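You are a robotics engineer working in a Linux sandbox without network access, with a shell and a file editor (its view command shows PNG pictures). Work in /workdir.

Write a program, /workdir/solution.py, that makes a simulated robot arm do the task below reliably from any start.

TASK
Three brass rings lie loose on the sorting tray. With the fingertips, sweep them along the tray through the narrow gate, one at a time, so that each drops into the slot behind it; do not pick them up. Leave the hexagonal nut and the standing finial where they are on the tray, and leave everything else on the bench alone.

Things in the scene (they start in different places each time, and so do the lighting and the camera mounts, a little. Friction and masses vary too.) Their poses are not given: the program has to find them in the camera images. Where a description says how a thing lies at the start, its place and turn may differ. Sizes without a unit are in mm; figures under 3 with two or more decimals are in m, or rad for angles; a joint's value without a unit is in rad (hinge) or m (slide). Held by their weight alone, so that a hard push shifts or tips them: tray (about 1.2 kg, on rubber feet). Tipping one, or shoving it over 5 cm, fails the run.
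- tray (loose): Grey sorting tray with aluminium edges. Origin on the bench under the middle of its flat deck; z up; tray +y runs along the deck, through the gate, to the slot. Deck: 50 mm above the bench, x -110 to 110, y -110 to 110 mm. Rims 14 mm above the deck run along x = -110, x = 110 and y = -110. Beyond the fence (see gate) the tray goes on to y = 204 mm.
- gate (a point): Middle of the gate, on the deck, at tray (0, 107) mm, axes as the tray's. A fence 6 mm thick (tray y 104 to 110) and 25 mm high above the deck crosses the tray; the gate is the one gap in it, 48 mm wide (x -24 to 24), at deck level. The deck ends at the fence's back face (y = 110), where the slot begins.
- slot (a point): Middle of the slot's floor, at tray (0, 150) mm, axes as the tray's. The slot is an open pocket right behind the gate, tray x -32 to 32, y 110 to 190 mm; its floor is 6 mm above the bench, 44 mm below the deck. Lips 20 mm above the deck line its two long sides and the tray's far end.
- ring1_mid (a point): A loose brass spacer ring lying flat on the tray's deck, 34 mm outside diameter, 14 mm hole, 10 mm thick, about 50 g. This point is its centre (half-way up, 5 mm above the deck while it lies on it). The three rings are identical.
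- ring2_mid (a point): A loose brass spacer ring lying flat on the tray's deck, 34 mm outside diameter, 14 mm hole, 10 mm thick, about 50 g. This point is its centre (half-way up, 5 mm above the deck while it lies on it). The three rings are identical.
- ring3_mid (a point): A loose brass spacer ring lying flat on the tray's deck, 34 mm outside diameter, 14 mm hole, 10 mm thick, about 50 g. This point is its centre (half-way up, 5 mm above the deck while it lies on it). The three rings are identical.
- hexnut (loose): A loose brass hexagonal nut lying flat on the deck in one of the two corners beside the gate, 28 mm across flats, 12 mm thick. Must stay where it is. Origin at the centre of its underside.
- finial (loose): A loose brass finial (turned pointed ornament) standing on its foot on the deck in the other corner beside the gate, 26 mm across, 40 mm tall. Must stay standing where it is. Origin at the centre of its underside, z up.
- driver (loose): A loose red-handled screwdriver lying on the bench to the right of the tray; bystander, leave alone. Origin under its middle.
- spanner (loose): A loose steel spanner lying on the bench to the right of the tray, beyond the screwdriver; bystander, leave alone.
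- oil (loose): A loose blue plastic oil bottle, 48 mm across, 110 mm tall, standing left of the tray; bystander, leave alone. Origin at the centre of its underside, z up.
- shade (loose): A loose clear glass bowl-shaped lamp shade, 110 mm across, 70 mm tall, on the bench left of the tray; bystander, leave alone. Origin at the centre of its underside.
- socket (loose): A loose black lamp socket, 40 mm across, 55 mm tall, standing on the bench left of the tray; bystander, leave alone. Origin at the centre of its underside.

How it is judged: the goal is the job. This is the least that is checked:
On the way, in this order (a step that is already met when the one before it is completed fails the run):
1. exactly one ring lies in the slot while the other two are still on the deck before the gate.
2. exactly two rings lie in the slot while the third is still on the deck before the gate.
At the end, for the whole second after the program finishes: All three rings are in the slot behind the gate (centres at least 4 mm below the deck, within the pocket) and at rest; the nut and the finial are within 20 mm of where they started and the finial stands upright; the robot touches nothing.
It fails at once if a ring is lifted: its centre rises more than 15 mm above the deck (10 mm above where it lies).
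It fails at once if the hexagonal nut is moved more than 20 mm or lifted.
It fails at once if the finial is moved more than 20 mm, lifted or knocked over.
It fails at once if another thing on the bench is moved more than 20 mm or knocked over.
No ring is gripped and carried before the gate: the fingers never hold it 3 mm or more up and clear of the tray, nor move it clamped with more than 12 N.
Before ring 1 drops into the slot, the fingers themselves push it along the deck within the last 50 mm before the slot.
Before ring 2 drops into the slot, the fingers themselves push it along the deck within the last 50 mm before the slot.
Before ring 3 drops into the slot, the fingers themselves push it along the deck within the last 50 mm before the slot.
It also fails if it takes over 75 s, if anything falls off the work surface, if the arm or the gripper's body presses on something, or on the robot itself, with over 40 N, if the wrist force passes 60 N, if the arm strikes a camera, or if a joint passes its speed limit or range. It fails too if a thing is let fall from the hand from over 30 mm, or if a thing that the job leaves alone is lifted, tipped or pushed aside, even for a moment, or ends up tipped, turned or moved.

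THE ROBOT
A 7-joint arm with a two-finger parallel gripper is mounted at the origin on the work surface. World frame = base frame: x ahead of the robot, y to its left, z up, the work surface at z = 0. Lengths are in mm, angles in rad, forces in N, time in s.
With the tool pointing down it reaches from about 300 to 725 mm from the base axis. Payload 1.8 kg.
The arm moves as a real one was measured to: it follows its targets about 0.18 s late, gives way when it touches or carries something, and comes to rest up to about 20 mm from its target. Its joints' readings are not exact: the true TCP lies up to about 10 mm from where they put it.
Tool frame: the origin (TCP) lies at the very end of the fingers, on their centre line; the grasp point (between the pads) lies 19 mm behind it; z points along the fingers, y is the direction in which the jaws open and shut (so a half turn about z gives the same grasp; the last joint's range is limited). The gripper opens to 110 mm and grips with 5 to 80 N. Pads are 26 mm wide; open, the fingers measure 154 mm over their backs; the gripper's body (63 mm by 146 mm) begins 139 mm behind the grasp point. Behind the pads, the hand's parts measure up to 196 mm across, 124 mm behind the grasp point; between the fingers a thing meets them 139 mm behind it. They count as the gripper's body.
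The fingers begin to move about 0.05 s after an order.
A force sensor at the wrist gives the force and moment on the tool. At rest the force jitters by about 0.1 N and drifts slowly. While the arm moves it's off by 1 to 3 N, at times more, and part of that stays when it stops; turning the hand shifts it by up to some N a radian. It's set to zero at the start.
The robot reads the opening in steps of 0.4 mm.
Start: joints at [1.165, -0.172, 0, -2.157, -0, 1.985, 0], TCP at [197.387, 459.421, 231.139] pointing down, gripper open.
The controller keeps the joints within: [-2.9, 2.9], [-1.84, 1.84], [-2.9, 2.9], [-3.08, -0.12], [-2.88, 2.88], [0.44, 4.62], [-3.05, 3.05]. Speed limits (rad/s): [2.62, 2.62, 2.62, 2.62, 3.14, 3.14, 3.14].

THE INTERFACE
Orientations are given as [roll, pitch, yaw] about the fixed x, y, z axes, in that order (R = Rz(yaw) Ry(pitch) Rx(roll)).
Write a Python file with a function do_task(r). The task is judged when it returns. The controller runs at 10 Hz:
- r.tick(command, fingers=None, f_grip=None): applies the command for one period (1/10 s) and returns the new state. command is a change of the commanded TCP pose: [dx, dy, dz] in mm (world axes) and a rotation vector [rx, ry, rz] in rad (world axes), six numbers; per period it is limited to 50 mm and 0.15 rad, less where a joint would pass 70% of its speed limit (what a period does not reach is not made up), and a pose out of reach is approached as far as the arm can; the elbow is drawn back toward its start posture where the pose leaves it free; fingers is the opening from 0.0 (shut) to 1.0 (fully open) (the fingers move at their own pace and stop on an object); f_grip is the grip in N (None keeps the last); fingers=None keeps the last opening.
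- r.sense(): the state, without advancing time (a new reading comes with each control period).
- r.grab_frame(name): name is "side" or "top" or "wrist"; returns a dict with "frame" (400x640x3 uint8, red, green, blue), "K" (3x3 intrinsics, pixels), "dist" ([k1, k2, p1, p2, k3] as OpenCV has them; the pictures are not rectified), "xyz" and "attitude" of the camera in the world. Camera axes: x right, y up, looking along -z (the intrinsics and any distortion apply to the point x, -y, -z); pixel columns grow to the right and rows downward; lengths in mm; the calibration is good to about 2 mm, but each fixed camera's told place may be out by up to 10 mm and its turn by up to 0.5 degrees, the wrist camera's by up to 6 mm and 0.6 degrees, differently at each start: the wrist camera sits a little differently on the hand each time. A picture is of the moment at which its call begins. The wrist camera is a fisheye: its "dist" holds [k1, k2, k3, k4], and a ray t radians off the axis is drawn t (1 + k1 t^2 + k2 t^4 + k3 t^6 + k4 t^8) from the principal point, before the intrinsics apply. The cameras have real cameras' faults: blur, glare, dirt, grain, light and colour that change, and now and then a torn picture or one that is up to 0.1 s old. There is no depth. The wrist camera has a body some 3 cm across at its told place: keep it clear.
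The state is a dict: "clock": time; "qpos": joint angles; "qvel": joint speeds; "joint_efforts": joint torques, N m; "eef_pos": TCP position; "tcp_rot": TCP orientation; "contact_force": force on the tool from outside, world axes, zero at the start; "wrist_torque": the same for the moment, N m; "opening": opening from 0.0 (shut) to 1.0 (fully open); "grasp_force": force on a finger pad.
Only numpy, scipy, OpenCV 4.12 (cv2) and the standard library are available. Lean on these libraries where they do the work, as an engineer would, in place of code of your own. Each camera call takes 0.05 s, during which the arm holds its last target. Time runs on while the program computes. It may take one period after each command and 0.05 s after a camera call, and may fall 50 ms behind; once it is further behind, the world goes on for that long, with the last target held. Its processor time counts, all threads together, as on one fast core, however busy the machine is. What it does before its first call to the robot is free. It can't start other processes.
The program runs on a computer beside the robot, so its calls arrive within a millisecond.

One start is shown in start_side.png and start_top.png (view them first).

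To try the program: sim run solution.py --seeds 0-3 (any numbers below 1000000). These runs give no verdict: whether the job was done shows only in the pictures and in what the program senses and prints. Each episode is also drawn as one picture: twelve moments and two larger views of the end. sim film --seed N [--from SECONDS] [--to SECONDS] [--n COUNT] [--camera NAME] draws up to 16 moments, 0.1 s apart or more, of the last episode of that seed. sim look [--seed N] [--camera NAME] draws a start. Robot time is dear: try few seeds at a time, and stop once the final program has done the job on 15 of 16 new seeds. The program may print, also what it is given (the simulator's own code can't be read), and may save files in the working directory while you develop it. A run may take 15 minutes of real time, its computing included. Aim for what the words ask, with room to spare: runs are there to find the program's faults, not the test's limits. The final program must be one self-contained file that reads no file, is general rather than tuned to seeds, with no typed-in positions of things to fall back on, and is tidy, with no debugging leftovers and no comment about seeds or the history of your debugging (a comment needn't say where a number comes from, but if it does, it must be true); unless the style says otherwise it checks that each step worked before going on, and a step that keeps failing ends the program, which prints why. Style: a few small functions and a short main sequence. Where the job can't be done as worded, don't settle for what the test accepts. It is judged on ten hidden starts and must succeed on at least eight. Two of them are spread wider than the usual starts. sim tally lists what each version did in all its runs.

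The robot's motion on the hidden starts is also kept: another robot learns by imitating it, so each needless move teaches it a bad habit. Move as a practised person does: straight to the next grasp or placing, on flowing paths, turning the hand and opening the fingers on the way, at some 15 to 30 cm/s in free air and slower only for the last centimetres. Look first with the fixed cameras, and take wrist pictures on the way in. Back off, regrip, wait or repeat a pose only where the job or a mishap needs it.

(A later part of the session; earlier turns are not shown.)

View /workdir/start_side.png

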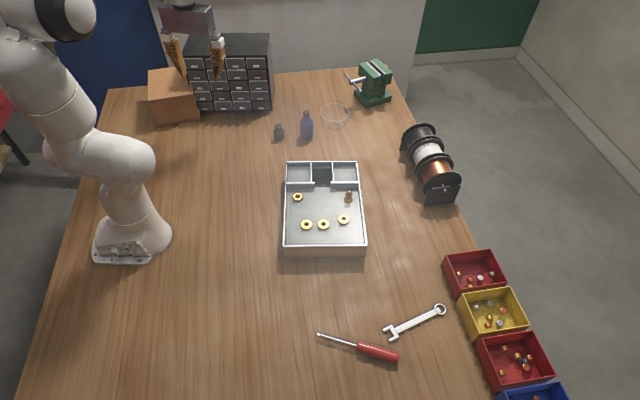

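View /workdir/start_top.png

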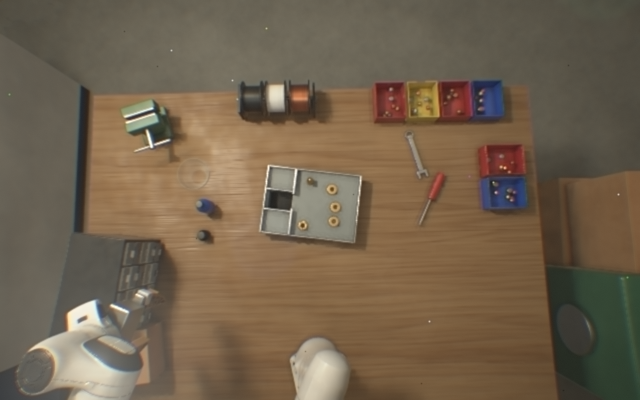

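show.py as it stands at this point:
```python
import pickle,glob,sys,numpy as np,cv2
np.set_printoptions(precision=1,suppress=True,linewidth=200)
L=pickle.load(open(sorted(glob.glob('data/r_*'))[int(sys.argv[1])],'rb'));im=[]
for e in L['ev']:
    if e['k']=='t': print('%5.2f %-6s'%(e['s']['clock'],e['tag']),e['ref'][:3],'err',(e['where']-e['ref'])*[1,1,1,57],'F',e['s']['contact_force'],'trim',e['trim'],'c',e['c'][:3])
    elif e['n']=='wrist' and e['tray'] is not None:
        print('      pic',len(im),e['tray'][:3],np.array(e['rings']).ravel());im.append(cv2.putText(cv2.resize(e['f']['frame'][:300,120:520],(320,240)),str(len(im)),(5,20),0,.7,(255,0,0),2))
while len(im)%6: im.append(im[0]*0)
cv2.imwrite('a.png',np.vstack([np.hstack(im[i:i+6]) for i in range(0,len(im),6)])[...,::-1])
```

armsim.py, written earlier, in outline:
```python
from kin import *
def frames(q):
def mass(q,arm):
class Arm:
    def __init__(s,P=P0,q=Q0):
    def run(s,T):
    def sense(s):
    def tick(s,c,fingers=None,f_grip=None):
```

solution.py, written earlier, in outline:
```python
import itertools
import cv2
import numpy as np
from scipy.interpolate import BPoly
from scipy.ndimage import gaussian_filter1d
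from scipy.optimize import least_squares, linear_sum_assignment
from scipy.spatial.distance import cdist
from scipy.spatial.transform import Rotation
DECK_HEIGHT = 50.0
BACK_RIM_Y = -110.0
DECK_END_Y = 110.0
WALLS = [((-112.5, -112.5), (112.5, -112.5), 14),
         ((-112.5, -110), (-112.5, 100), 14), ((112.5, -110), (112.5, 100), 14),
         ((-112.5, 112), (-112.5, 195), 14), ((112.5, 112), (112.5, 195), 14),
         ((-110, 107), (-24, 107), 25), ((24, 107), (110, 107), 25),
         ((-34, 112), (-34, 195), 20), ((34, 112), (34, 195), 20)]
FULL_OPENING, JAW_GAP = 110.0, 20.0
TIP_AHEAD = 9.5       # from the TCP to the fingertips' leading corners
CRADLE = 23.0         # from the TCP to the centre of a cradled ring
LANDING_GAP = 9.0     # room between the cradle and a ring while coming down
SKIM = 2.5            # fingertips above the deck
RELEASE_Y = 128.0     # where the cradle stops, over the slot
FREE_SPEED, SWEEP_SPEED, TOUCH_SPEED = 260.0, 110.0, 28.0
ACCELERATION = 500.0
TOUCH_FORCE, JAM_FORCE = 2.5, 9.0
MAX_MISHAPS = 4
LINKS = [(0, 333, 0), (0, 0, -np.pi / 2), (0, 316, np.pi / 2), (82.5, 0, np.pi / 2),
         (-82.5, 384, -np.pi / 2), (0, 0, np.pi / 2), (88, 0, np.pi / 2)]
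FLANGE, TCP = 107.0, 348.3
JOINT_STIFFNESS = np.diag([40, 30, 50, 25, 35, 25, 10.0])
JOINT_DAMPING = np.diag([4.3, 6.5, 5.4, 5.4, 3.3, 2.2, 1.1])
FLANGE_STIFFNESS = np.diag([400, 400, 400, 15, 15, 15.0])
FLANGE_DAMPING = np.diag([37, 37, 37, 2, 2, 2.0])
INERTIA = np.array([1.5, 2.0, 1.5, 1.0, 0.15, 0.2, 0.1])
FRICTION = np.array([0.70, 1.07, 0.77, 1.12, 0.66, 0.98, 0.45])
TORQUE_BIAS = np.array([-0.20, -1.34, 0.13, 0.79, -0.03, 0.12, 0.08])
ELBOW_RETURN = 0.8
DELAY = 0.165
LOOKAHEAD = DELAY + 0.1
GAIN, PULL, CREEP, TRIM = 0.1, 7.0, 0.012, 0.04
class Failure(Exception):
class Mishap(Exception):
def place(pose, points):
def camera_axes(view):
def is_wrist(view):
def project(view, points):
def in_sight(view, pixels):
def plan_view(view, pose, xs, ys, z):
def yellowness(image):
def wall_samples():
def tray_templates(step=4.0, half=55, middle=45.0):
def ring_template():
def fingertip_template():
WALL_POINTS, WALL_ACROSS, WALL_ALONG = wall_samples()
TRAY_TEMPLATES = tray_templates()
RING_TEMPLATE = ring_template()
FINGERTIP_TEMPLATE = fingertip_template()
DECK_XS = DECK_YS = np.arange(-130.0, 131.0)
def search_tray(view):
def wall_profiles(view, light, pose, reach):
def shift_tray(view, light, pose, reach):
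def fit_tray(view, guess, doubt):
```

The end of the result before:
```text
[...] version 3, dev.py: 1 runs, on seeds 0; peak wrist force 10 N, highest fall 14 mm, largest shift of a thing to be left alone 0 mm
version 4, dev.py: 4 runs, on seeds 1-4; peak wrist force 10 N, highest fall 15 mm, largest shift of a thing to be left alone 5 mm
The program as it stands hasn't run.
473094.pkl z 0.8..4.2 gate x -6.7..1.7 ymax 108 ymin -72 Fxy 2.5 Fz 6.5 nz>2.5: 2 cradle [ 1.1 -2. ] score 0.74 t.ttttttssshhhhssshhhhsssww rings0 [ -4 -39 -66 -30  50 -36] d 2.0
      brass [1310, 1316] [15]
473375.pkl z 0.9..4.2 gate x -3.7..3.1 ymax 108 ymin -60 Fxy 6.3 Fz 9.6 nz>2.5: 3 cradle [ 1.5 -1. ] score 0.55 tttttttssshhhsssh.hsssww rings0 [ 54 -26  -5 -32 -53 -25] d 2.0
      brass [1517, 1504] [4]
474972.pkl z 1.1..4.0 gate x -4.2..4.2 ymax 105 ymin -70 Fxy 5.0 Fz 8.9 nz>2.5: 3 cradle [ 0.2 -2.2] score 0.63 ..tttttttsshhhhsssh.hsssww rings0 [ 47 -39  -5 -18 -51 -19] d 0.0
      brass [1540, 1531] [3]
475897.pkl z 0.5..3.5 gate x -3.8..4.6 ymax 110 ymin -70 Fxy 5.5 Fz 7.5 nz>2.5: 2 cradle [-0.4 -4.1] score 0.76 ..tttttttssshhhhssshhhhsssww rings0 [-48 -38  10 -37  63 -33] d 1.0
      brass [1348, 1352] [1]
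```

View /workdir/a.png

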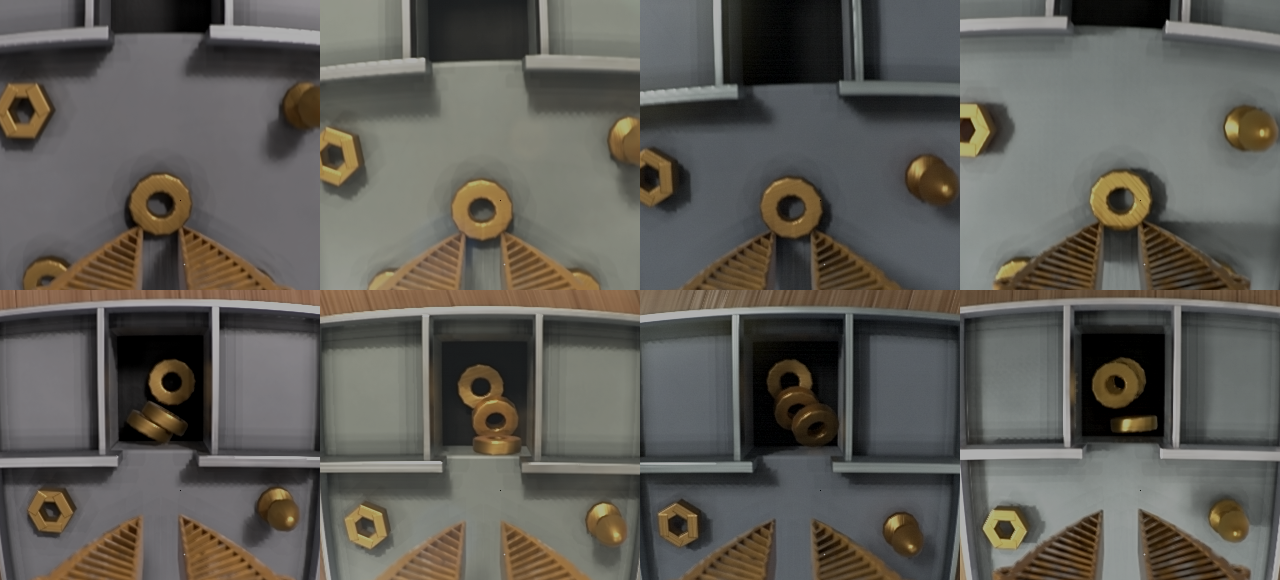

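```bash
cd /workdir; cat > mv.py <<'E'
import pickle,glob,sys,numpy as np,cv2
import solution as S
rows=[]
for fn in sorted(glob.glob('data/r_*'))[-int(sys.argv[1]):]:
    L=pickle.load(open(fn,'rb'));F=[e for e in L['ev'] if e['k']=='f' and e['n']=='wrist' and e['tray'] is not None]
    A=[e for e in F if e['tag']=='sweep' and 25<e['where'][1]<70];o=[]
    for e in A[:1]+A[-1:]+F[-1:]:
        p=S.fit_tray(e['f'],e['tray'],0)
        if p is None:p=e['tray']
        im=S.plan_view(e['f'],p,np.arange(-120,120.1,.5),np.arange(120,29.9,-.5),6)[0];im[::20,::20]=(255,0,0);o.append(im);print(fn,e['s']['clock'],p.round(2))
    rows.append(np.hstack(o))
cv2.imwrite('a.png',np.vstack(rows)[...,::-1])
E
python3 mv.py 4; sim film --seed 4 --from 0 --to 15 --n 4 --camera top; python3 show.py -4 | sed -n 55,125p; python3 mv.py 4 >/dev/null
```

View /workdir/a.png

View /workdir/pics/film_7_4.png

```text
data/r_1799217473094.pkl 5.4583 [ 5.5699e+02  1.9890e+01  5.6120e+01 -1.0000e-02 -1.0000e-02 -1.0000e-01]
data/r_1799217473094.pkl 11.9583 [ 5.5713e+02  1.9210e+01  5.5800e+01 -0.0000e+00 -1.0000e-02 -1.1000e-01]
data/r_1799217473094.pkl 13.7583 [ 5.565e+02  1.876e+01  5.632e+01 -1.000e-02 -1.000e-02 -1.100e-01]
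data/r_1799217473375.pkl 5.5833 [ 5.4061e+02 -1.3050e+02  5.2300e+01 -0.0000e+00 -2.0000e-02 -3.5000e-01]
data/r_1799217473375.pkl 11.7833 [ 5.4164e+02 -1.2570e+02  5.2410e+01 -0.0000e+00 -2.0000e-02 -3.5000e-01]
data/r_1799217473375.pkl 13.4833 [ 5.4198e+02 -1.2622e+02  5.2460e+01 -0.0000e+00 -2.0000e-02 -3.5000e-01]
data/r_1799217474972.pkl 4.7667 [ 5.3905e+02  7.5200e+01  5.4100e+01 -1.0000e-02 -1.0000e-02  2.7000e-01]
data/r_1799217474972.pkl 11.3167 [ 5.3787e+02  7.8290e+01  5.4220e+01 -1.0000e-02 -1.0000e-02  2.8000e-01]
data/r_1799217474972.pkl 13.1167 [ 5.3847e+02  7.6870e+01  5.4330e+01 -1.0000e-02 -1.0000e-02  2.7000e-01]
data/r_1799217475897.pkl 5.6583 [ 6.3792e+02 -1.2902e+02  4.9460e+01 -1.0000e-02 -1.0000e-02  1.0000e-02]
data/r_1799217475897.pkl 12.2583 [ 6.3738e+02 -1.2834e+02  4.9040e+01 -1.0000e-02 -1.0000e-02  1.0000e-02]
data/r_1799217475897.pkl 14.0583 [ 6.3791e+02 -1.2804e+02  4.9590e+01 -1.0000e-02 -1.0000e-02  1.0000e-02]
picture: /workdir/pics/part_1_4.png
      pic 10 [557.9  17.   55.2] [  0.9  61.  -66.  -28.   52.  -36. ]
 5.61 sweep  [-0.3 59.1  2.5] err [ 1.7 -1.8  0.3 -0.1] F [0.1 0.2 0.2] trim [ 0.6  0.2 -0.7] c [-0.2 17.7  0.3]
 5.71 sweep  [-0.2 70.1  2.5] err [ 1.8 -2.1  0.1 -0.1] F [-0.5  0.2  0.9] trim [ 0.5  0.3 -0.7] c [ 0.7 11.4  0. ]
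 5.81 sweep  [-0.1 81.1  2.5] err [ 1.2 -1.3  0.1 -0.1] F [-0.2 -0.2 -0.1] trim [ 0.4  0.4 -0.7] c [ 0.  10.5  0.4]
 5.91 sweep  [-0.  92.1  2.5] err [ 0.3 -0.4  0.3 -0.1] F [-1.   0.4 -0.1] trim [ 0.4  0.5 -0.7] c [-1.1  5.8  1.1]
 6.01 hop_b  [ -0.  101.    2.5] err [-1.8 -0.2  0.2  0. ] F [-2.3  0.  -0.2] trim [ 0.4  0.5 -0.7] c [-3.9 -2.1  5.4]
 6.11 hop_b  [ -0.  105.    2.5] err [-3.2  0.7  0.6  0.1] F [-0.2  0.8  0.1] trim [ 0.5  0.5 -0.7] c [-3.3 -5.2 10.1]
 6.21 hop_b  [  0.1 102.7   5.7] err [-3.   3.  -0.8  0.2] F [-0.4  0.4 -0.5] trim [ 0.6  0.5 -0.7] c [  4.  -10.    5.6]
 6.31 hop_b  [ 1.2 96.5 11.8] err [-3.   4.5 -2.3  0.3] F [-1.   1.6 -0.8] trim [ 0.6  0.5 -0.7] c [  5.3 -17.    6.5]
      pic 11 [557.4  18.7  55.8] [  0. 128. -66. -28.  52. -36.]
 6.46 hop_b  [ 6.5 77.9 23.1] err [-0.9  6.4 -3.   0. ] F [ 0.1  0.2 -0.2] trim [ 0.6  0.5 -0.7] c [  9.4 -31.5   8.7]
 6.56 hop_b  [13.  59.  30.3] err [-0.6  9.1 -3.1  0.1] F [-0.6  1.8 -0.1] trim [ 0.6  0.5 -0.7] c [  7.3 -23.6   3.2]
 6.66 hop_b  [21.7 35.7 36. ] err [-0.2  9.2 -1.9  0.2] F [-0.   2.5 -0.7] trim [ 0.6  0.5 -0.7] c [  9.3 -21.9  -2.2]
      pic 12 [556.4  19.3  55.9] [  0. 128. -66. -28.  52. -36.]
 6.81 hop_b  [36.  -0.3 39.4] err [-1.6  6.3  2.9 -0.4] F [ 0.4 -0.9  0.5] trim [ 0.6  0.5 -0.7] c [ 11.9 -34.5  -7.6]
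 6.91 hop_b  [ 45.6 -23.6  37.7] err [-3.3  6.9  5.3 -0.6] F [ 0.8 -0.2  0.9] trim [ 0.6  0.5 -0.7] c [ 13.5 -16.3  -8.3]
 7.01 hop_b  [ 53.4 -42.2  32.7] err [-3.2  4.   5.9 -0.4] F [ 1.2 -0.9  0.3] trim [ 0.6  0.5 -0.7] c [ 0.8 -8.2 -7.2]
      pic 13 [556.2  17.9  55.8] [  0. 128. -66. -28.  52. -36.]
 7.16 hop_b  [ 60.6 -59.1  21.3] err [-2.7 -2.6  4.1 -0.4] F [ 0.  -1.8 -0.6] trim [ 0.7  0.4 -0.8] c [ 1.1 -3.8 -9.1]
 7.26 hop_b  [ 62.5 -63.5  14.3] err [-3.2 -4.4  2.2 -0.4] F [-0.1 -1.  -0.7] trim [ 0.8  0.5 -1. ] c [ 1.6 -1.2 -5. ]
 7.36 hop_b  [ 63.3 -65.3   8.6] err [-2.9 -3.6  0.3 -0.2] F [-0.3 -0.5 -0.7] trim [ 0.9  0.6 -1.1] c [ 0.3 -2.4 -2.5]
      pic 14 [557.2  18.2  54.6] [  0. 128. -66. -28.  52. -36.]
 7.51 sweep  [ 63.5 -65.8   3.6] err [-2.1 -0.9 -1.9 -0.1] F [ 0.5 -0.1 -0.9] trim [ 1.1  0.7 -1. ] c [-12.    3.1   2.8]
 7.61 sweep  [ 63.3 -65.1   2.5] err [-1.8 -0.6 -1.7 -0.1] F [-0.3 -1.1  1.6] trim [ 1.2  0.7 -1. ] c [-17.6  11.8   5.1]
 7.71 sweep  [ 61.4 -60.3   2.5] err [-0.9 -2.2 -1.1 -0.3] F [ 0.5 -1.2 -0. ] trim [ 1.2  0.7 -0.9] c [ 4.   8.6 -1.8]
 7.81 sweep  [ 56.7 -51.6   2.5] err [-1.  -3.4 -0.8 -0.4] F [-0.5 -1.9  0.2] trim [ 1.3  0.8 -0.8] c [-0.3  9.7 -2.5]
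 7.91 sweep  [ 51.1 -42.1   2.5] err [ 0.2 -2.3 -0.7 -0.3] F [-0.8 -0.3  0.4] trim [ 1.3  0.9 -0.8] c [-3.9 10.3 -0.1]
 8.01 sweep  [ 45.7 -32.6   2.5] err [ 1.  -0.3 -1.2 -0.2] F [-0.  -0.4  0.1] trim [ 1.3  1.  -0.8] c [-3.9 10.1 -0. ]
      pic 15 [557.8  17.9  54. ] [  0.  128.  -66.  -29.   39.2 -11.1]
 8.16 sweep  [ 37.9 -18.    2.5] err [ 2.4  0.1 -1.6 -0.1] F [-0.3 -0.2  0.1] trim [ 1.3  1.  -0.7] c [-5.4 15.5  0. ]
 8.26 sweep  [33.  -8.2  2.5] err [ 3.2 -1.4 -1.5 -0.1] F [-1.  -0.   0.2] trim [ 1.2  1.  -0.7] c [-3.4 10.6  0. ]
 8.36 sweep  [28.3  1.8  2.5] err [ 3.  -1.5 -1.6 -0.2] F [ 0.3 -0.6  0.3] trim [ 1.1  1.1 -0.6] c [-3.1 10.8 -0. ]
      pic 16 [557.6  18.4  54.7] [  0.  128.  -66.  -29.   25.3  22.4]
 8.51 sweep  [21.8 16.9  2.5] err [ 3.1 -1.6 -1.5  0.3] F [ 0.3 -0.1  0.1] trim [ 0.9  1.2 -0.5] c [-4.5 17.2 -0.1]
 8.61 sweep  [17.8 27.2  2.5] err [ 3.1 -2.2 -1.5  0.3] F [ 0.2 -0.7 -0.2] trim [ 0.8  1.3 -0.5] c [-2.4 11.3 -0.1]
 8.71 sweep  [14.1 37.6  2.5] err [ 2.4 -1.3 -1.6  0.1] F [ 0.2 -0.3 -0.5] trim [ 0.7  1.4 -0.4] c [-2.  11.1 -0. ]
      pic 17 [556.3  20.4  54.7] [  0.  128.  -66.  -29.   12.2  58.9]
 8.86 sweep  [ 9.3 53.3  2.5] err [ 1.3  0.4 -1.4  0. ] F [-0.4  0.2 -0.6] trim [ 0.6  1.5 -0.4] c [-6.5 16.1  0.9]
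 8.96 sweep  [ 6.5 64.   2.5] err [ 1.  -0.1 -1.3 -0. ] F [ 0.7 -0.6 -0.4] trim [ 0.6  1.4 -0.3] c [-4.6 10.6  0.8]
 9.06 sweep  [ 4.2 74.7  2.5] err [ 0.6  0.4 -1.2 -0.2] F [ 0.4  0.4 -0.5] trim [ 0.5  1.5 -0.3] c [ 4.5 11.7  1.1]
 9.16 sweep  [ 2.2 85.5  2.5] err [-0.5  1.  -1.2 -0.1] F [ 0.2 -0.  -0.2] trim [ 0.5  1.4 -0.2] c [ 3.6  9.5 -2.3]
 9.26 hop_b  [ 0.8 96.2  2.5] err [-1.7  0.8 -0.2  0.1] F [-2.4 -0.1  1. ] trim [ 0.5  1.4 -0.2] c [-0.2  4.4 -0.9]
 9.36 hop_b  [  0.1 103.1   2.5] err [-2.7  1.3  1.1  0.3] F [-0.5  0.7  0.2] trim [ 0.6  1.4 -0.1] c [-7.9 -5.2 11.1]
 9.46 hop_b  [  0.  104.4   3.5] err [-2.5  3.2  1.5  0.2] F [-0.4  0.9 -0.6] trim [ 0.7  1.3 -0.2] c [-9.8 -9.3  7.2]
 9.56 hop_b  [ -0.4 100.9   7.8] err [-2.5  4.3  0.4  0.1] F [ 0.6  0.3 -0. ] trim [ 0.7  1.2 -0.3] c [-11.6 -10.8   8.3]
      pic 18 [556.5  20.5  55.4] [  0. 128. -66. -29.   0. 128.]
 9.71 hop_b  [-4.7 87.3 18.5] err [-2.   5.4 -0.5  0.4] F [ 0.   0.5 -0.3] trim [ 0.7  1.2 -0.3] c [-18.1 -24.1  11.7]
 9.81 hop_b  [-11.1  72.   26.1] err [-1.5  6.2 -0.1  0.5] F [ 0.4  1.4 -0.3] trim [ 0.7  1.2 -0.3] c [ -3.3 -18.8   2.3]
 9.91 hop_b  [-20.7  52.   32.9] err [-0.5  5.3  1.6  0.1] F [0.8 0.6 1.2] trim [ 0.7  1.2 -0.3] c [ -9.7 -20.5  -0.9]
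      pic 19 [556.   20.1  55.7] [  0. 128. -66. -29.   0. 128.]
10.06 hop_b  [-38.3  17.8  38.8] err [1.3 5.3 4.2 0.3] F [-0.3  0.4  0.4] trim [ 0.7  1.2 -0.3] c [-17.7 -35.6  -4.5]
10.16 hop_b  [-50.7  -5.   39.1] err [4.2 6.6 4.5 0.4] F [-0.1  0.3 -0. ] trim [ 0.7  1.2 -0.3] c [ -5.8 -16.4  -9.2]
10.26 hop_b  [-62.1 -25.6  36. ] err [5.9 3.4 3.  0.2] F [-0.  -1.6  1.3] trim [ 0.7  1.2 -0.3] c [ -6.  -11.2  -8.8]
      pic 20 [556.8  19.1  55.7] [  0. 128. -66. -29.   0. 128.]
10.41 hop_b  [-74.  -46.5  26. ] err [ 5.9 -3.2  0.5  0.3] F [-0.6 -1.9 -1.2] trim [ 0.6  1.2 -0.3] c [-5.7 -3.1 -9.1]
10.51 hop_b  [-78.  -53.4  18.1] err [ 4.6 -3.7  0.9  0.2] F [-0.6 -0.8  0. ] trim [ 0.5  1.3 -0.4] c [-2.9  2.7 -3.4]
10.61 hop_b  [-79.6 -56.2  11.8] err [ 2.1 -2.2  1.1  0. ] F [-0.2 -0.7 -0.7] trim [ 0.4  1.5 -0.4] c [ 0.6  1.5 -5.7]
      pic 21 [557.8  21.5  56.3] [  0. 128. -66. -29.   0. 128.]
10.76 sweep  [-80.4 -57.5   5. ] err [-1.9  2.1  1.9 -0.1] F [-0.3  0.2 -0.9] trim [ 0.4  1.4 -0.4] c [ 3.9 -1.1 -4.8]
10.86 sweep  [-80.4 -57.6   2.8] err [-2.5  3.1  2.5 -0.1] F [0.3 0.  0.1] trim [ 0.4  1.3 -0.5] c [14.1  3.3 -0.5]
10.96 sweep  [-79.1 -55.    2.5] err [-1.9  1.6  1.4  0. ] F [-1.3 -0.5 -0.2] trim [ 0.5  1.2 -0.6] c [ 9.   6.6 -2.8]
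11.06 sweep  [-75.3 -48.2   2.5] err [ 1.6 -1.6  0.8  0.3] F [-0.9 -0.3  0.4] trim [ 0.6  1.1 -0.7] c [-3.4 10.9  5.4]
11.16 sweep  [-68.4 -39.8   2.5] err [ 2.9 -2.8 -0.1  0.1] F [ 0.1 -0.4 -0.7] trim [ 0.5  1.2 -0.7] c [6.3 8.9 0.9]
11.26 sweep  [-61.6 -31.2   2.5] err [ 1.5 -1.9 -0.4  0. ] F [ 0.  -0.2 -0.4] trim [ 0.4  1.3 -0.7] c [7.1 8.7 0.1]
      pic 22 [558.4  18.   56.4] [  0.  128.  -50.4 -12.2   0.  128. ]
11.41 sweep  [-51.7 -17.9   2.5] err [-0.9 -1.1  0.3 -0.4] F [ 0.1  0.5 -0.4] trim [ 0.4  1.4 -0.7] c [11.3 11.9  0.1]
11.51 sweep  [-45.5  -8.9   2.5] err [-2.2 -2.   0.9 -0.6] F [-0.4 -0.  -0.5] trim [ 0.5  1.4 -0.7] c [ 7.1  8.5 -0. ]
11.61 sweep  [-39.4   0.3   2.5] err [-1.9 -1.8  1.6 -0.4] F [ 0.1 -0.1 -0.4] trim [ 0.6  1.5 -0.8] c [ 6.8  8.5 -0. ]
      pic 23 [559.1  18.5  55.6] [  0.  128.  -33.1  20.    0.  128. ]
11.76 sweep  [-30.9  14.5   2.5] err [-0.7 -1.1  1.7 -0.2] F [ 0.2  0.  -0.4] trim [ 0.6  1.5 -0.8] c [ 8.8 11.5 -0.1]
11.86 sweep  [-25.7  24.1   2.5] err [-1.  -1.7  1.2 -0.2] F [ 0.1 -0.4 -0.9] trim [ 0.7  1.5 -0.9] c [ 5.6  8.5 -0. ]
```

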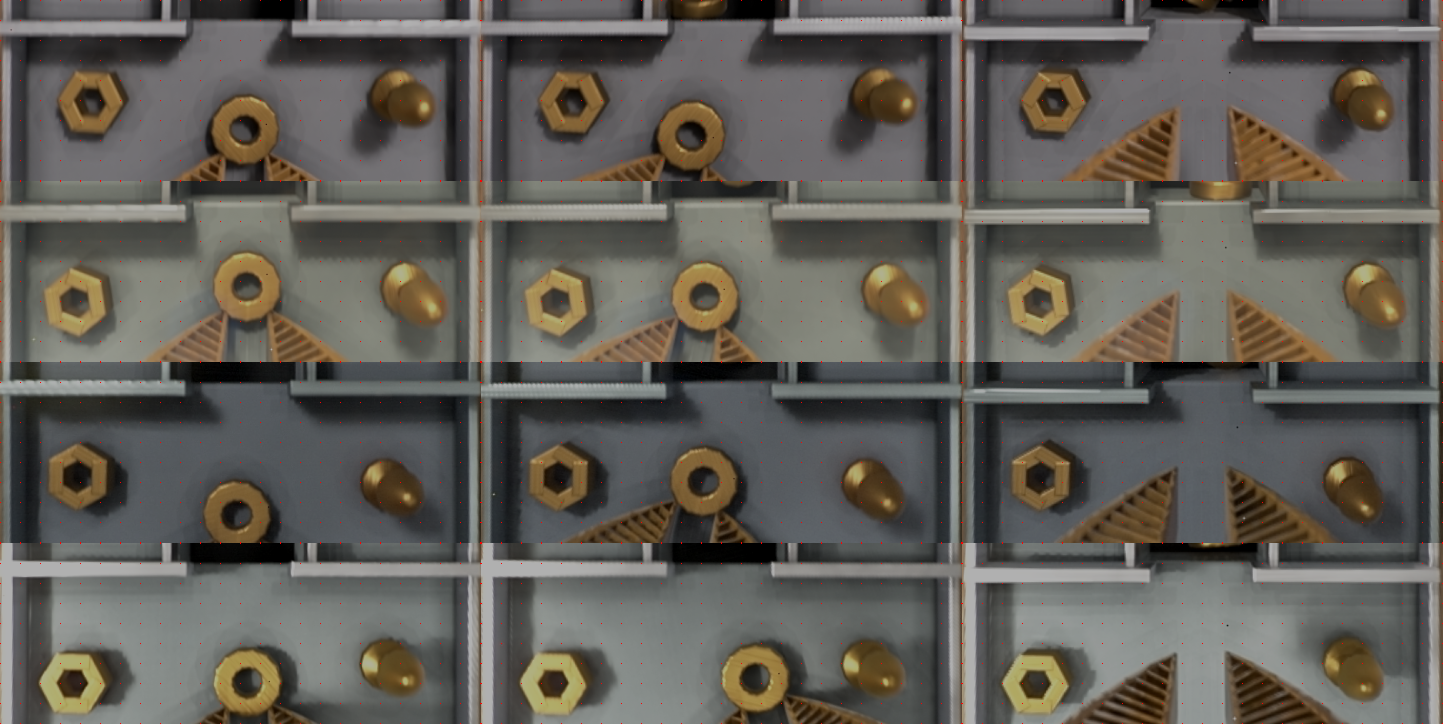

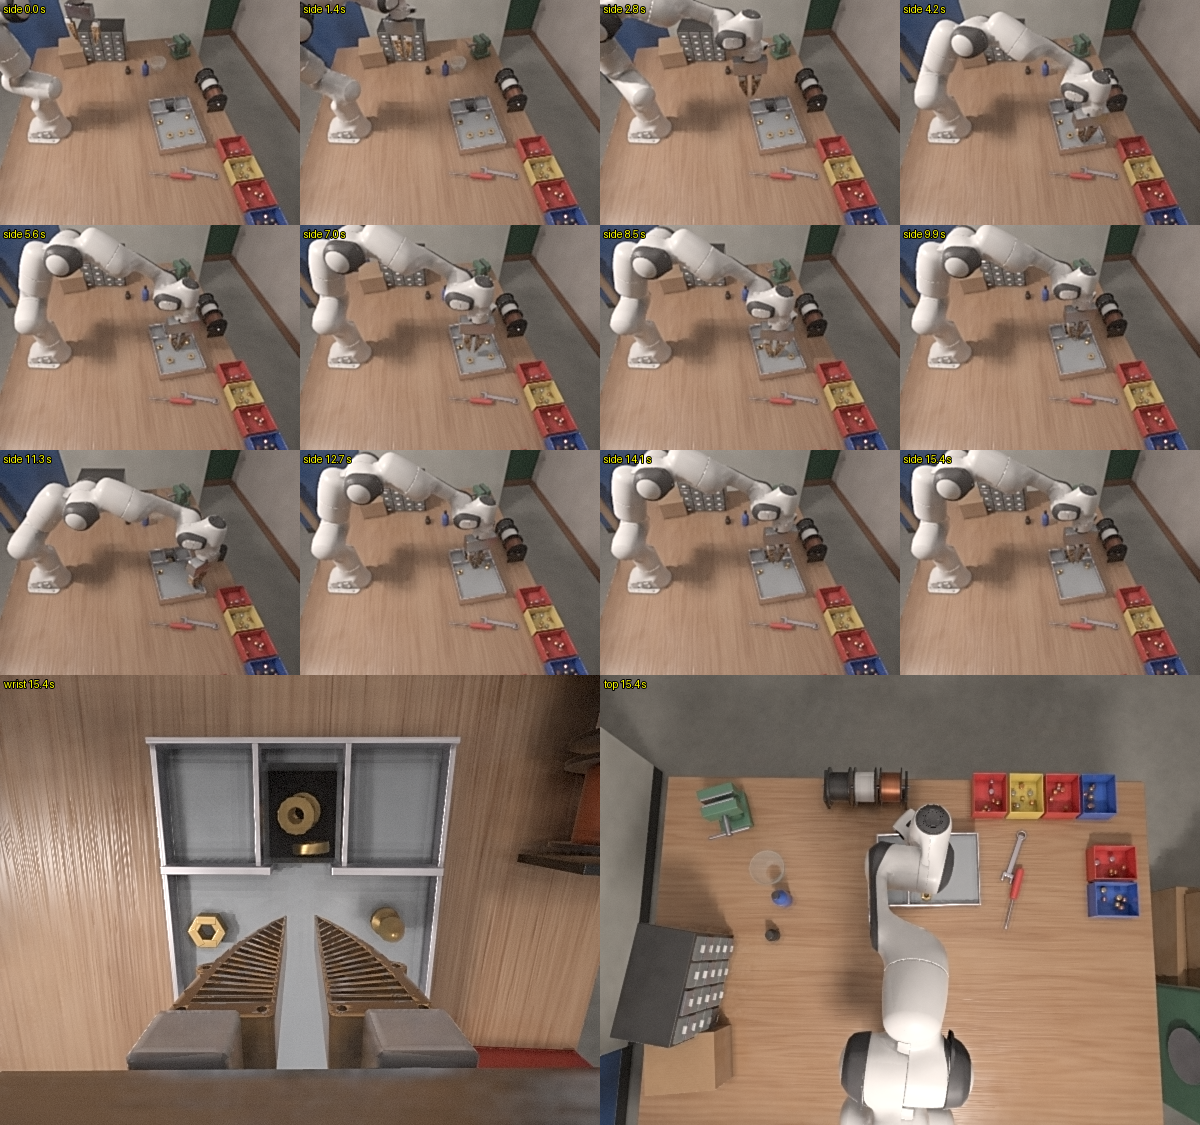

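```bash
cd /workdir; cat > idle.py <<'E'
def do_task(r):
    for _ in range(15): r.tick([0]*6)
E
sim run idle.py --seeds 4; sim tally | tail -2; for k in -3 -2 -1; do echo; python3 show.py $k | awk '/pic/{print;next} {print}' | python3 -c "
import sys,re
L=sys.stdin.read().split('\n')
for i,l in enumerate(L):
    m=re.search(r'F \[(.*?)\]',l)
    if m:
        f=[float(x) for x in m.group(1).split()]
        if (f[0]**2+f[1]**2)**.5>3 or f[2]>2.5: print(l)
print([re.search(r'\[(.*?)\]',l).group(1).split()[1] for l in L if 'pic' in l])
"; done
```

```text
seed 4: ran (2.8 s)
  peaks (forces smoothed over 0.04 s; joint_speed as a share of its limit): {'wrist_N': 0.03, 'joint_speed': 0.0}
seed 4 drawn, picture: /workdir/pics/film_8_4.png
1 run
version 5, idle.py: 1 runs, on seeds 4; peak wrist force 0 N, highest fall 0 mm, largest shift of a thing to be left alone 0 mm
The program as it stands hasn't run.

 4.28 touch  [ -6.3 -61.    1.3] err [ 1.1  0.6  1.9 -0.1] F [-3.7  1.2  9. ] trim [ 0.5 -0.7 -0.7] c [-3.5 -1.1 -2.7]
 4.38 sweep  [ -5.2 -60.4   0. ] err [-0.1 -0.  -0.1 -0.1] F [-2.3  0.7  9.6] trim [ 0.5 -0.7 -0.7] c [-4.2 10.9 17.1]
 6.03 hop_b  [ -0.  101.2   2.5] err [ 0.6 -1.9  0.3 -0. ] F [-1.1 -2.8  0.7] trim [ 0.6  0.4 -0.9] c [-8.   0.2  8.7]
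 7.58 sweep  [ 66.6 -52.5   2.5] err [-2.2  0.1 -1.6 -0.4] F [-1.5 -0.8  3.7] trim [ 1.2  0.6 -1.2] c [-13.4  14.9   4.7]
 9.13 sweep  [ 1.  95.5  2.5] err [-0.8  0.9 -1.3  0.1] F [-0.6 -6.3 -0.9] trim [ 0.7  1.5 -0.5] c [ 2.7  4.4 -0.6]
['-119.', '-133.4', '-133.9', '-135.2', '-136.3', '-136.7', '-136.7', '-137.4', '-137.1', '-133.9', '-131.8', '-130.3', '-130.3', '-132.4', '-133.2', '-130.5', '-129.1', '-126.9', '-126.9', '-129.3', '-128.5', '-127.8', '-126.5', '-127.4', '-126.7', '-126.7']

 3.82 touch  [ -7.2 -49.5  -1.4] err [0.9 0.2 2.  0.1] F [-1.9  0.4  7.7] trim [ 0.5 -0.  -0.4] c [-0.3  0.2 -2.8]
 3.92 sweep  [ -6.2 -49.2   0. ] err [ 0.   0.  -0.1  0. ] F [-2.4  0.3  8.9] trim [ 0.5 -0.  -0.4] c [-11.5   7.5  17.4]
11.87 withd  [-0.5 99.8  2.5] err [ 1.1  0.   0.4 -0.3] F [-4.4 -2.3  3.5] trim [ 0.4  2.  -0.7] c [-11.7  -0.9   5.2]
['81.6', '81.6', '81.6', '70.7', '72.9', '72.8', '72.5', '68.9', '70.2', '71.', '73.6', '74.6', '74.2', '73.4', '73.1', '73.2', '73.5', '74.3', '74.7', '76.3', '76.3', '73.6', '76.4', '77.8', '78.1', '77.4', '77.', '77.']

 4.36 touch  [ 12.5 -69.9   6.4] err [-0.2  0.2  0.9 -0. ] F [-1.7  0.6  3.9] trim [ 0.7 -0.2 -0.4] c [ 0.1  0.  -2.7]
 4.46 sweep  [ 12.2 -69.7   0. ] err [ 0.6 -0.2 -0.4  0. ] F [-2.2  0.9  7.5] trim [ 0.7 -0.2 -0.4] c [-16.3  11.5  12.1]
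 6.21 hop_b  [  0.  101.9   2.5] err [ 0.3 -0.  -1.3  0. ] F [-3.3 -0.6  2.1] trim [0.2 0.9 0.5] c [-10.4  -0.8   5.4]
12.91 withd  [  0.3 101.9   2.5] err [ 3.8 -2.7 -1.5  0.2] F [ 0.7 -5.4 -0.1] trim [0.7 1.9 0.7] c [-6.5 -0.3  4.3]
['-127.7', '-127.7', '-127.7', '-132.3', '-136.2', '-134.5', '-138.3', '-135.8', '-133.3', '-132.', '-132.1', '-130.2', '-129.5', '-129.5', '-131.3', '-132.', '-132.4', '-130.3', '-129.9', '-129.5', '-129.5', '-130.3', '-130.2', '-130.5', '-129.9', '-129.2', '-128.7', '-128.2', '-128.1', '-128.1']
```

```bash
cd /workdir; for s in 1 2 3; do sim film --seed $s --from 0 --to 14.4 --n 2 --camera side; done; python3 -c "
import cv2,glob
for f in sorted(glob.glob('pics/part*')): print(f,cv2.imread(f).shape)"; sim film --seed 2 --from 8.7 --to 9.6 --n 9 --camera wrist
```

```text
picture: /workdir/pics/part_2_1.png
picture: /workdir/pics/part_3_2.png
picture: /workdir/pics/part_4_3.png
pics/part_0_0.png (900, 1200, 3)
pics/part_1_4.png (900, 1200, 3)
pics/part_2_1.png (450, 1200, 3)
pics/part_3_2.png (450, 1200, 3)
pics/part_4_3.png (450, 1200, 3)
picture: /workdir/pics/part_5_2.png
```

```bash
cd /workdir; python3 -c "
import cv2,numpy as np
o=[]
for f in ('part_2_1','part_3_2','part_4_3'):
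    i=cv2.imread(f'pics/{f}.png');a,b=i[:,:600],i[:,600:];o.append(cv2.resize(np.uint8(np.clip(128+2*(b.astype(int)-a),0,255))[100:400,200:520],None,fx=2,fy=2))
cv2.imwrite('a.png',np.hstack(o))
i=cv2.imread('pics/part_5_2.png');h,w=i.shape[0]//3,i.shape[1]//3;print(i.shape)
cv2.imwrite('b.png',cv2.resize(i,None,fx=1.6,fy=1.6,interpolation=cv2.INTER_CUBIC))"
```

View /workdir/a.png

View /workdir/b.png

```text
(900, 1200, 3)
```

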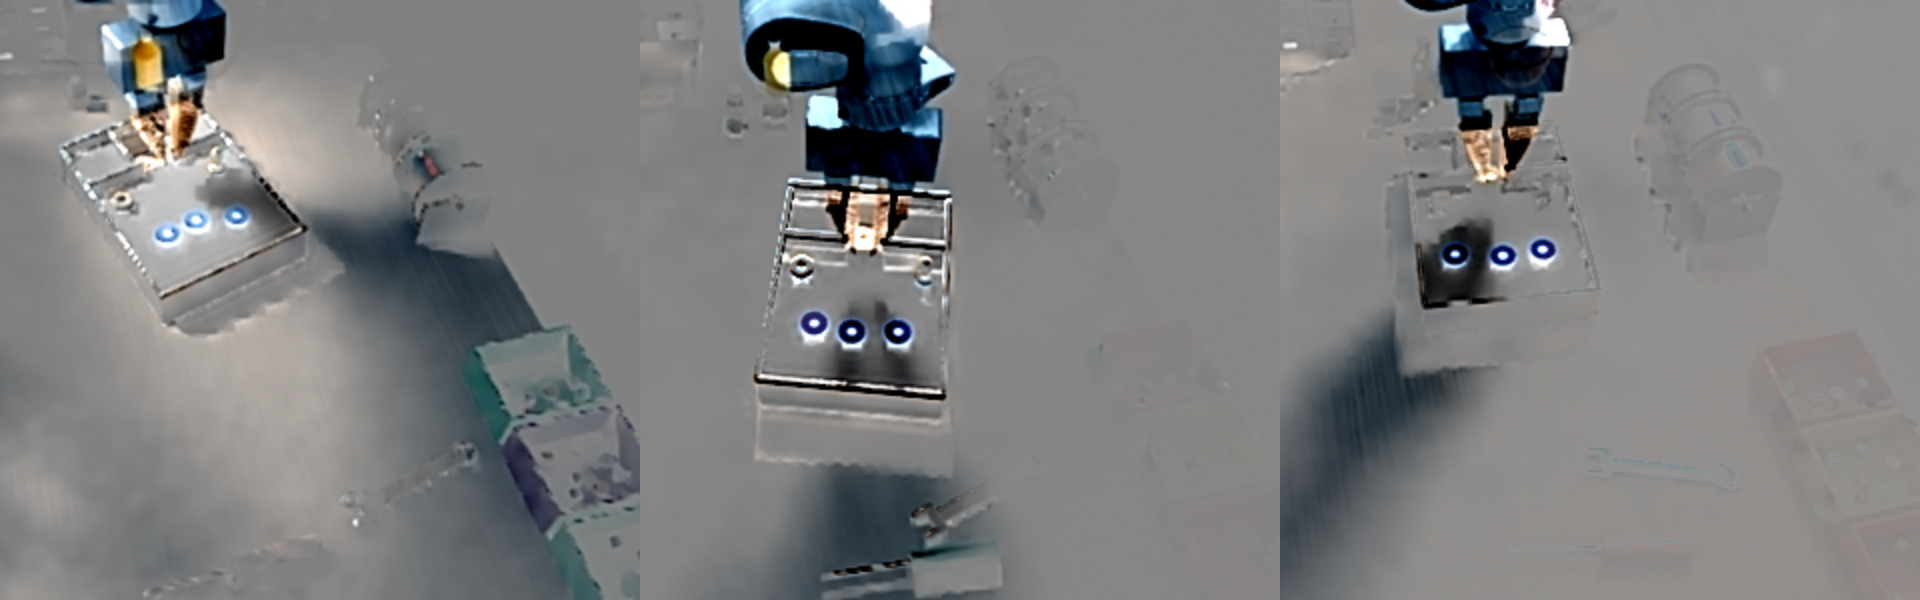

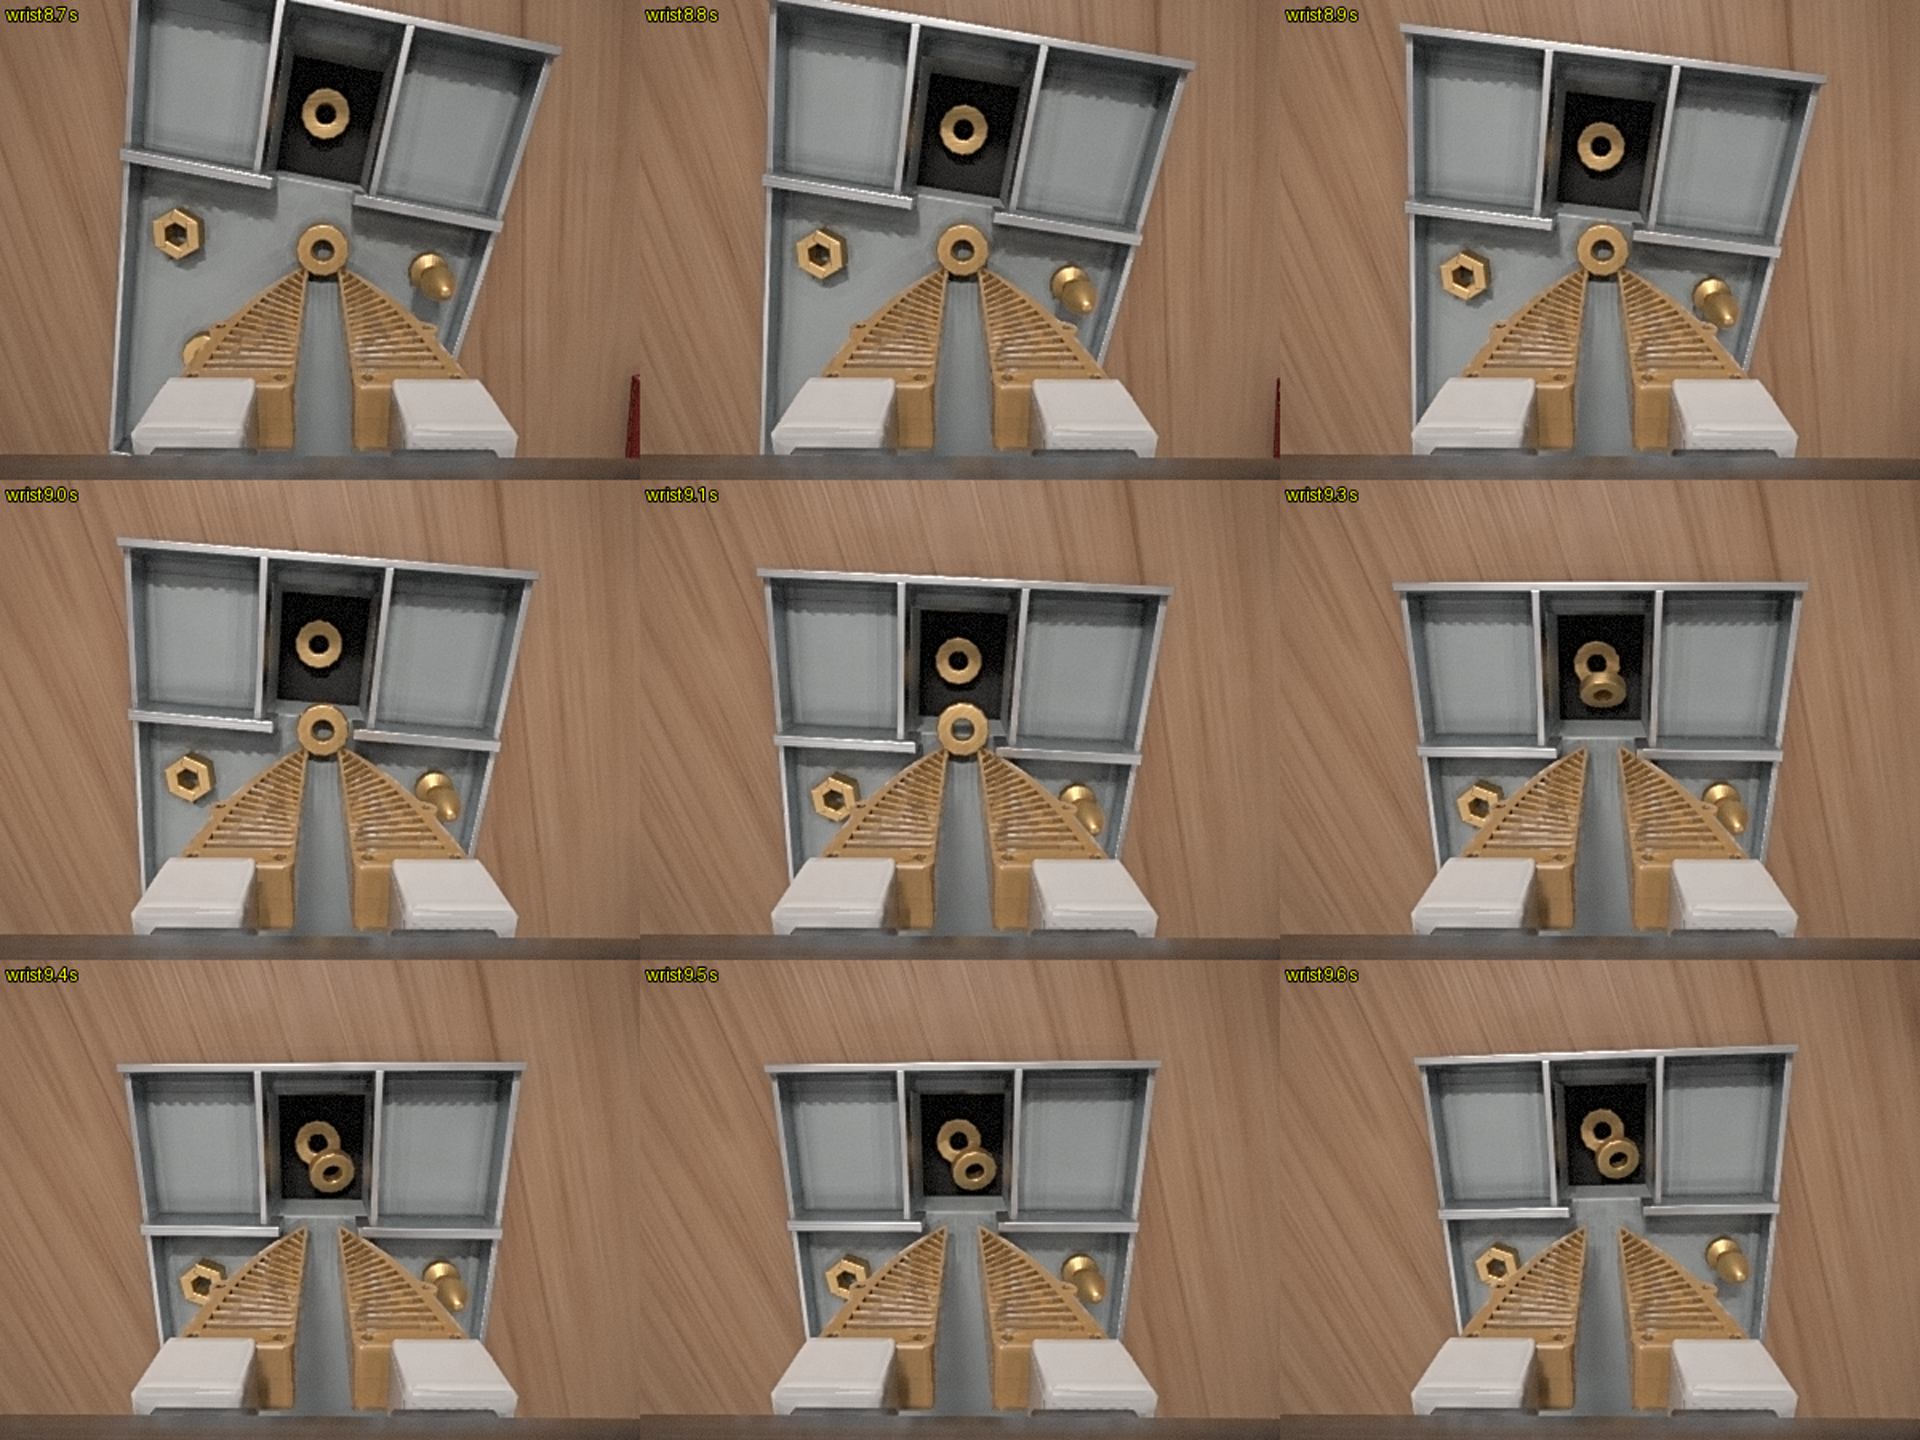

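```bash
cd /workdir; cat > refit.py <<'E'
import armsim as A, pickle,glob,numpy as np,sys
from armsim import *
from multiprocessing import Pool
from scipy.optimize import least_squares
np.set_printoptions(precision=2,suppress=True,linewidth=200)
D=[]
for fn in sorted(glob.glob('data/r_*'))[:5]:
    L=pickle.load(open(fn,'rb'));D.append((L['s0'],[(e['c'],e['s']) for e in L['ev'] if e['k']=='t']))
def rep(a):
    P,k=a;s0,T=D[k];m=Arm(P,s0['qpos']);m.t=T[0][1]['clock']-.1;o=[];skip=0
    for c,s in T:
        m.run(s['clock']-.1-m.t);m.t=s['clock']-.1;r=m.tick(c)
        skip=6 if np.linalg.norm(s['contact_force'])>3.5 else skip-1
        o.append(np.r_[r['eef_pos']-s['eef_pos'],100*(Rot.from_euler('xyz',r['tcp_rot'])*Rot.from_euler('xyz',s['tcp_rot']).inv()).as_rotvec()]*(skip<=0))
    return np.array(o)
if __name__=='__main__':
    pool=Pool(4);P1=np.load('P.npy');n=len(D)
    for k in range(n): print(np.sqrt((rep((P1,k))**2).mean(0)),rep((P1,k)).mean(0))
    def F(Ps):
        o=pool.map(rep,[(P,k) for P in Ps for k in range(n)]);return [np.r_[np.vstack(o[i*n:i*n+n]).ravel(),(P-P1)*3] for i,P in enumerate(Ps)]
    def J(P):
        o=F([P]+[P+e*.006 for e in np.eye(len(P))]);return (np.array(o[1:])-o[0]).T/.006
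    r=least_squares(lambda P:F([P])[0],P1,jac=J,max_nfev=7,loss='soft_l1');print(P1,'\n',r.x);np.save('P2.npy',r.x)
    for k in range(n): print(np.sqrt((rep((r.x,k))**2).mean(0)),rep((r.x,k)).mean(0))
E
OMP_NUM_THREADS=1 python3 refit.py
```

```text
[0.62 0.59 1.31 0.38 0.38 0.32] [ 0.06  0.04 -1.04 -0.27 -0.11  0.01]
[0.72 0.69 1.14 0.39 0.45 0.31] [ 0.08 -0.08 -0.62 -0.32 -0.22  0.02]
[0.67 1.23 1.22 0.49 0.4  0.29] [ 0.08  0.08 -0.81 -0.34 -0.08  0.03]
[0.98 1.41 0.96 0.32 0.51 0.32] [ 0.35  0.28 -0.34 -0.15 -0.32  0.01]
[0.77 0.95 1.39 0.52 0.38 0.27] [-0.03 -0.29  0.08 -0.41 -0.19 -0.  ]
[ 0.69  1.07  0.77  1.12  0.66  0.98  0.45 -0.2  -1.34  0.13  0.79 -0.03  0.12  0.07  0.08  0.1   1.09  0.81  1.  ] 
 [ 0.82  1.23  0.71  0.98  0.66  0.83  0.41  0.14 -1.26  0.12  0.6  -0.13  0.23  0.1   0.09  0.04  1.11  0.87  0.91]
[0.52 0.5  0.64 0.29 0.26 0.23] [-0.14 -0.05 -0.37 -0.16  0.13  0.01]
[0.49 0.56 0.69 0.27 0.25 0.22] [ 0.01 -0.06  0.02 -0.15  0.01  0.02]
[0.5  1.16 0.7  0.37 0.27 0.21] [-0.03  0.19 -0.18 -0.15  0.08  0.04]
[1.04 1.29 0.6  0.27 0.37 0.22] [ 0.45  0.24  0.14 -0.02 -0.17 -0.03]
[0.43 0.68 1.26 0.31 0.28 0.21] [-0.04 -0.17  0.59 -0.2  -0.11 -0.01]
```

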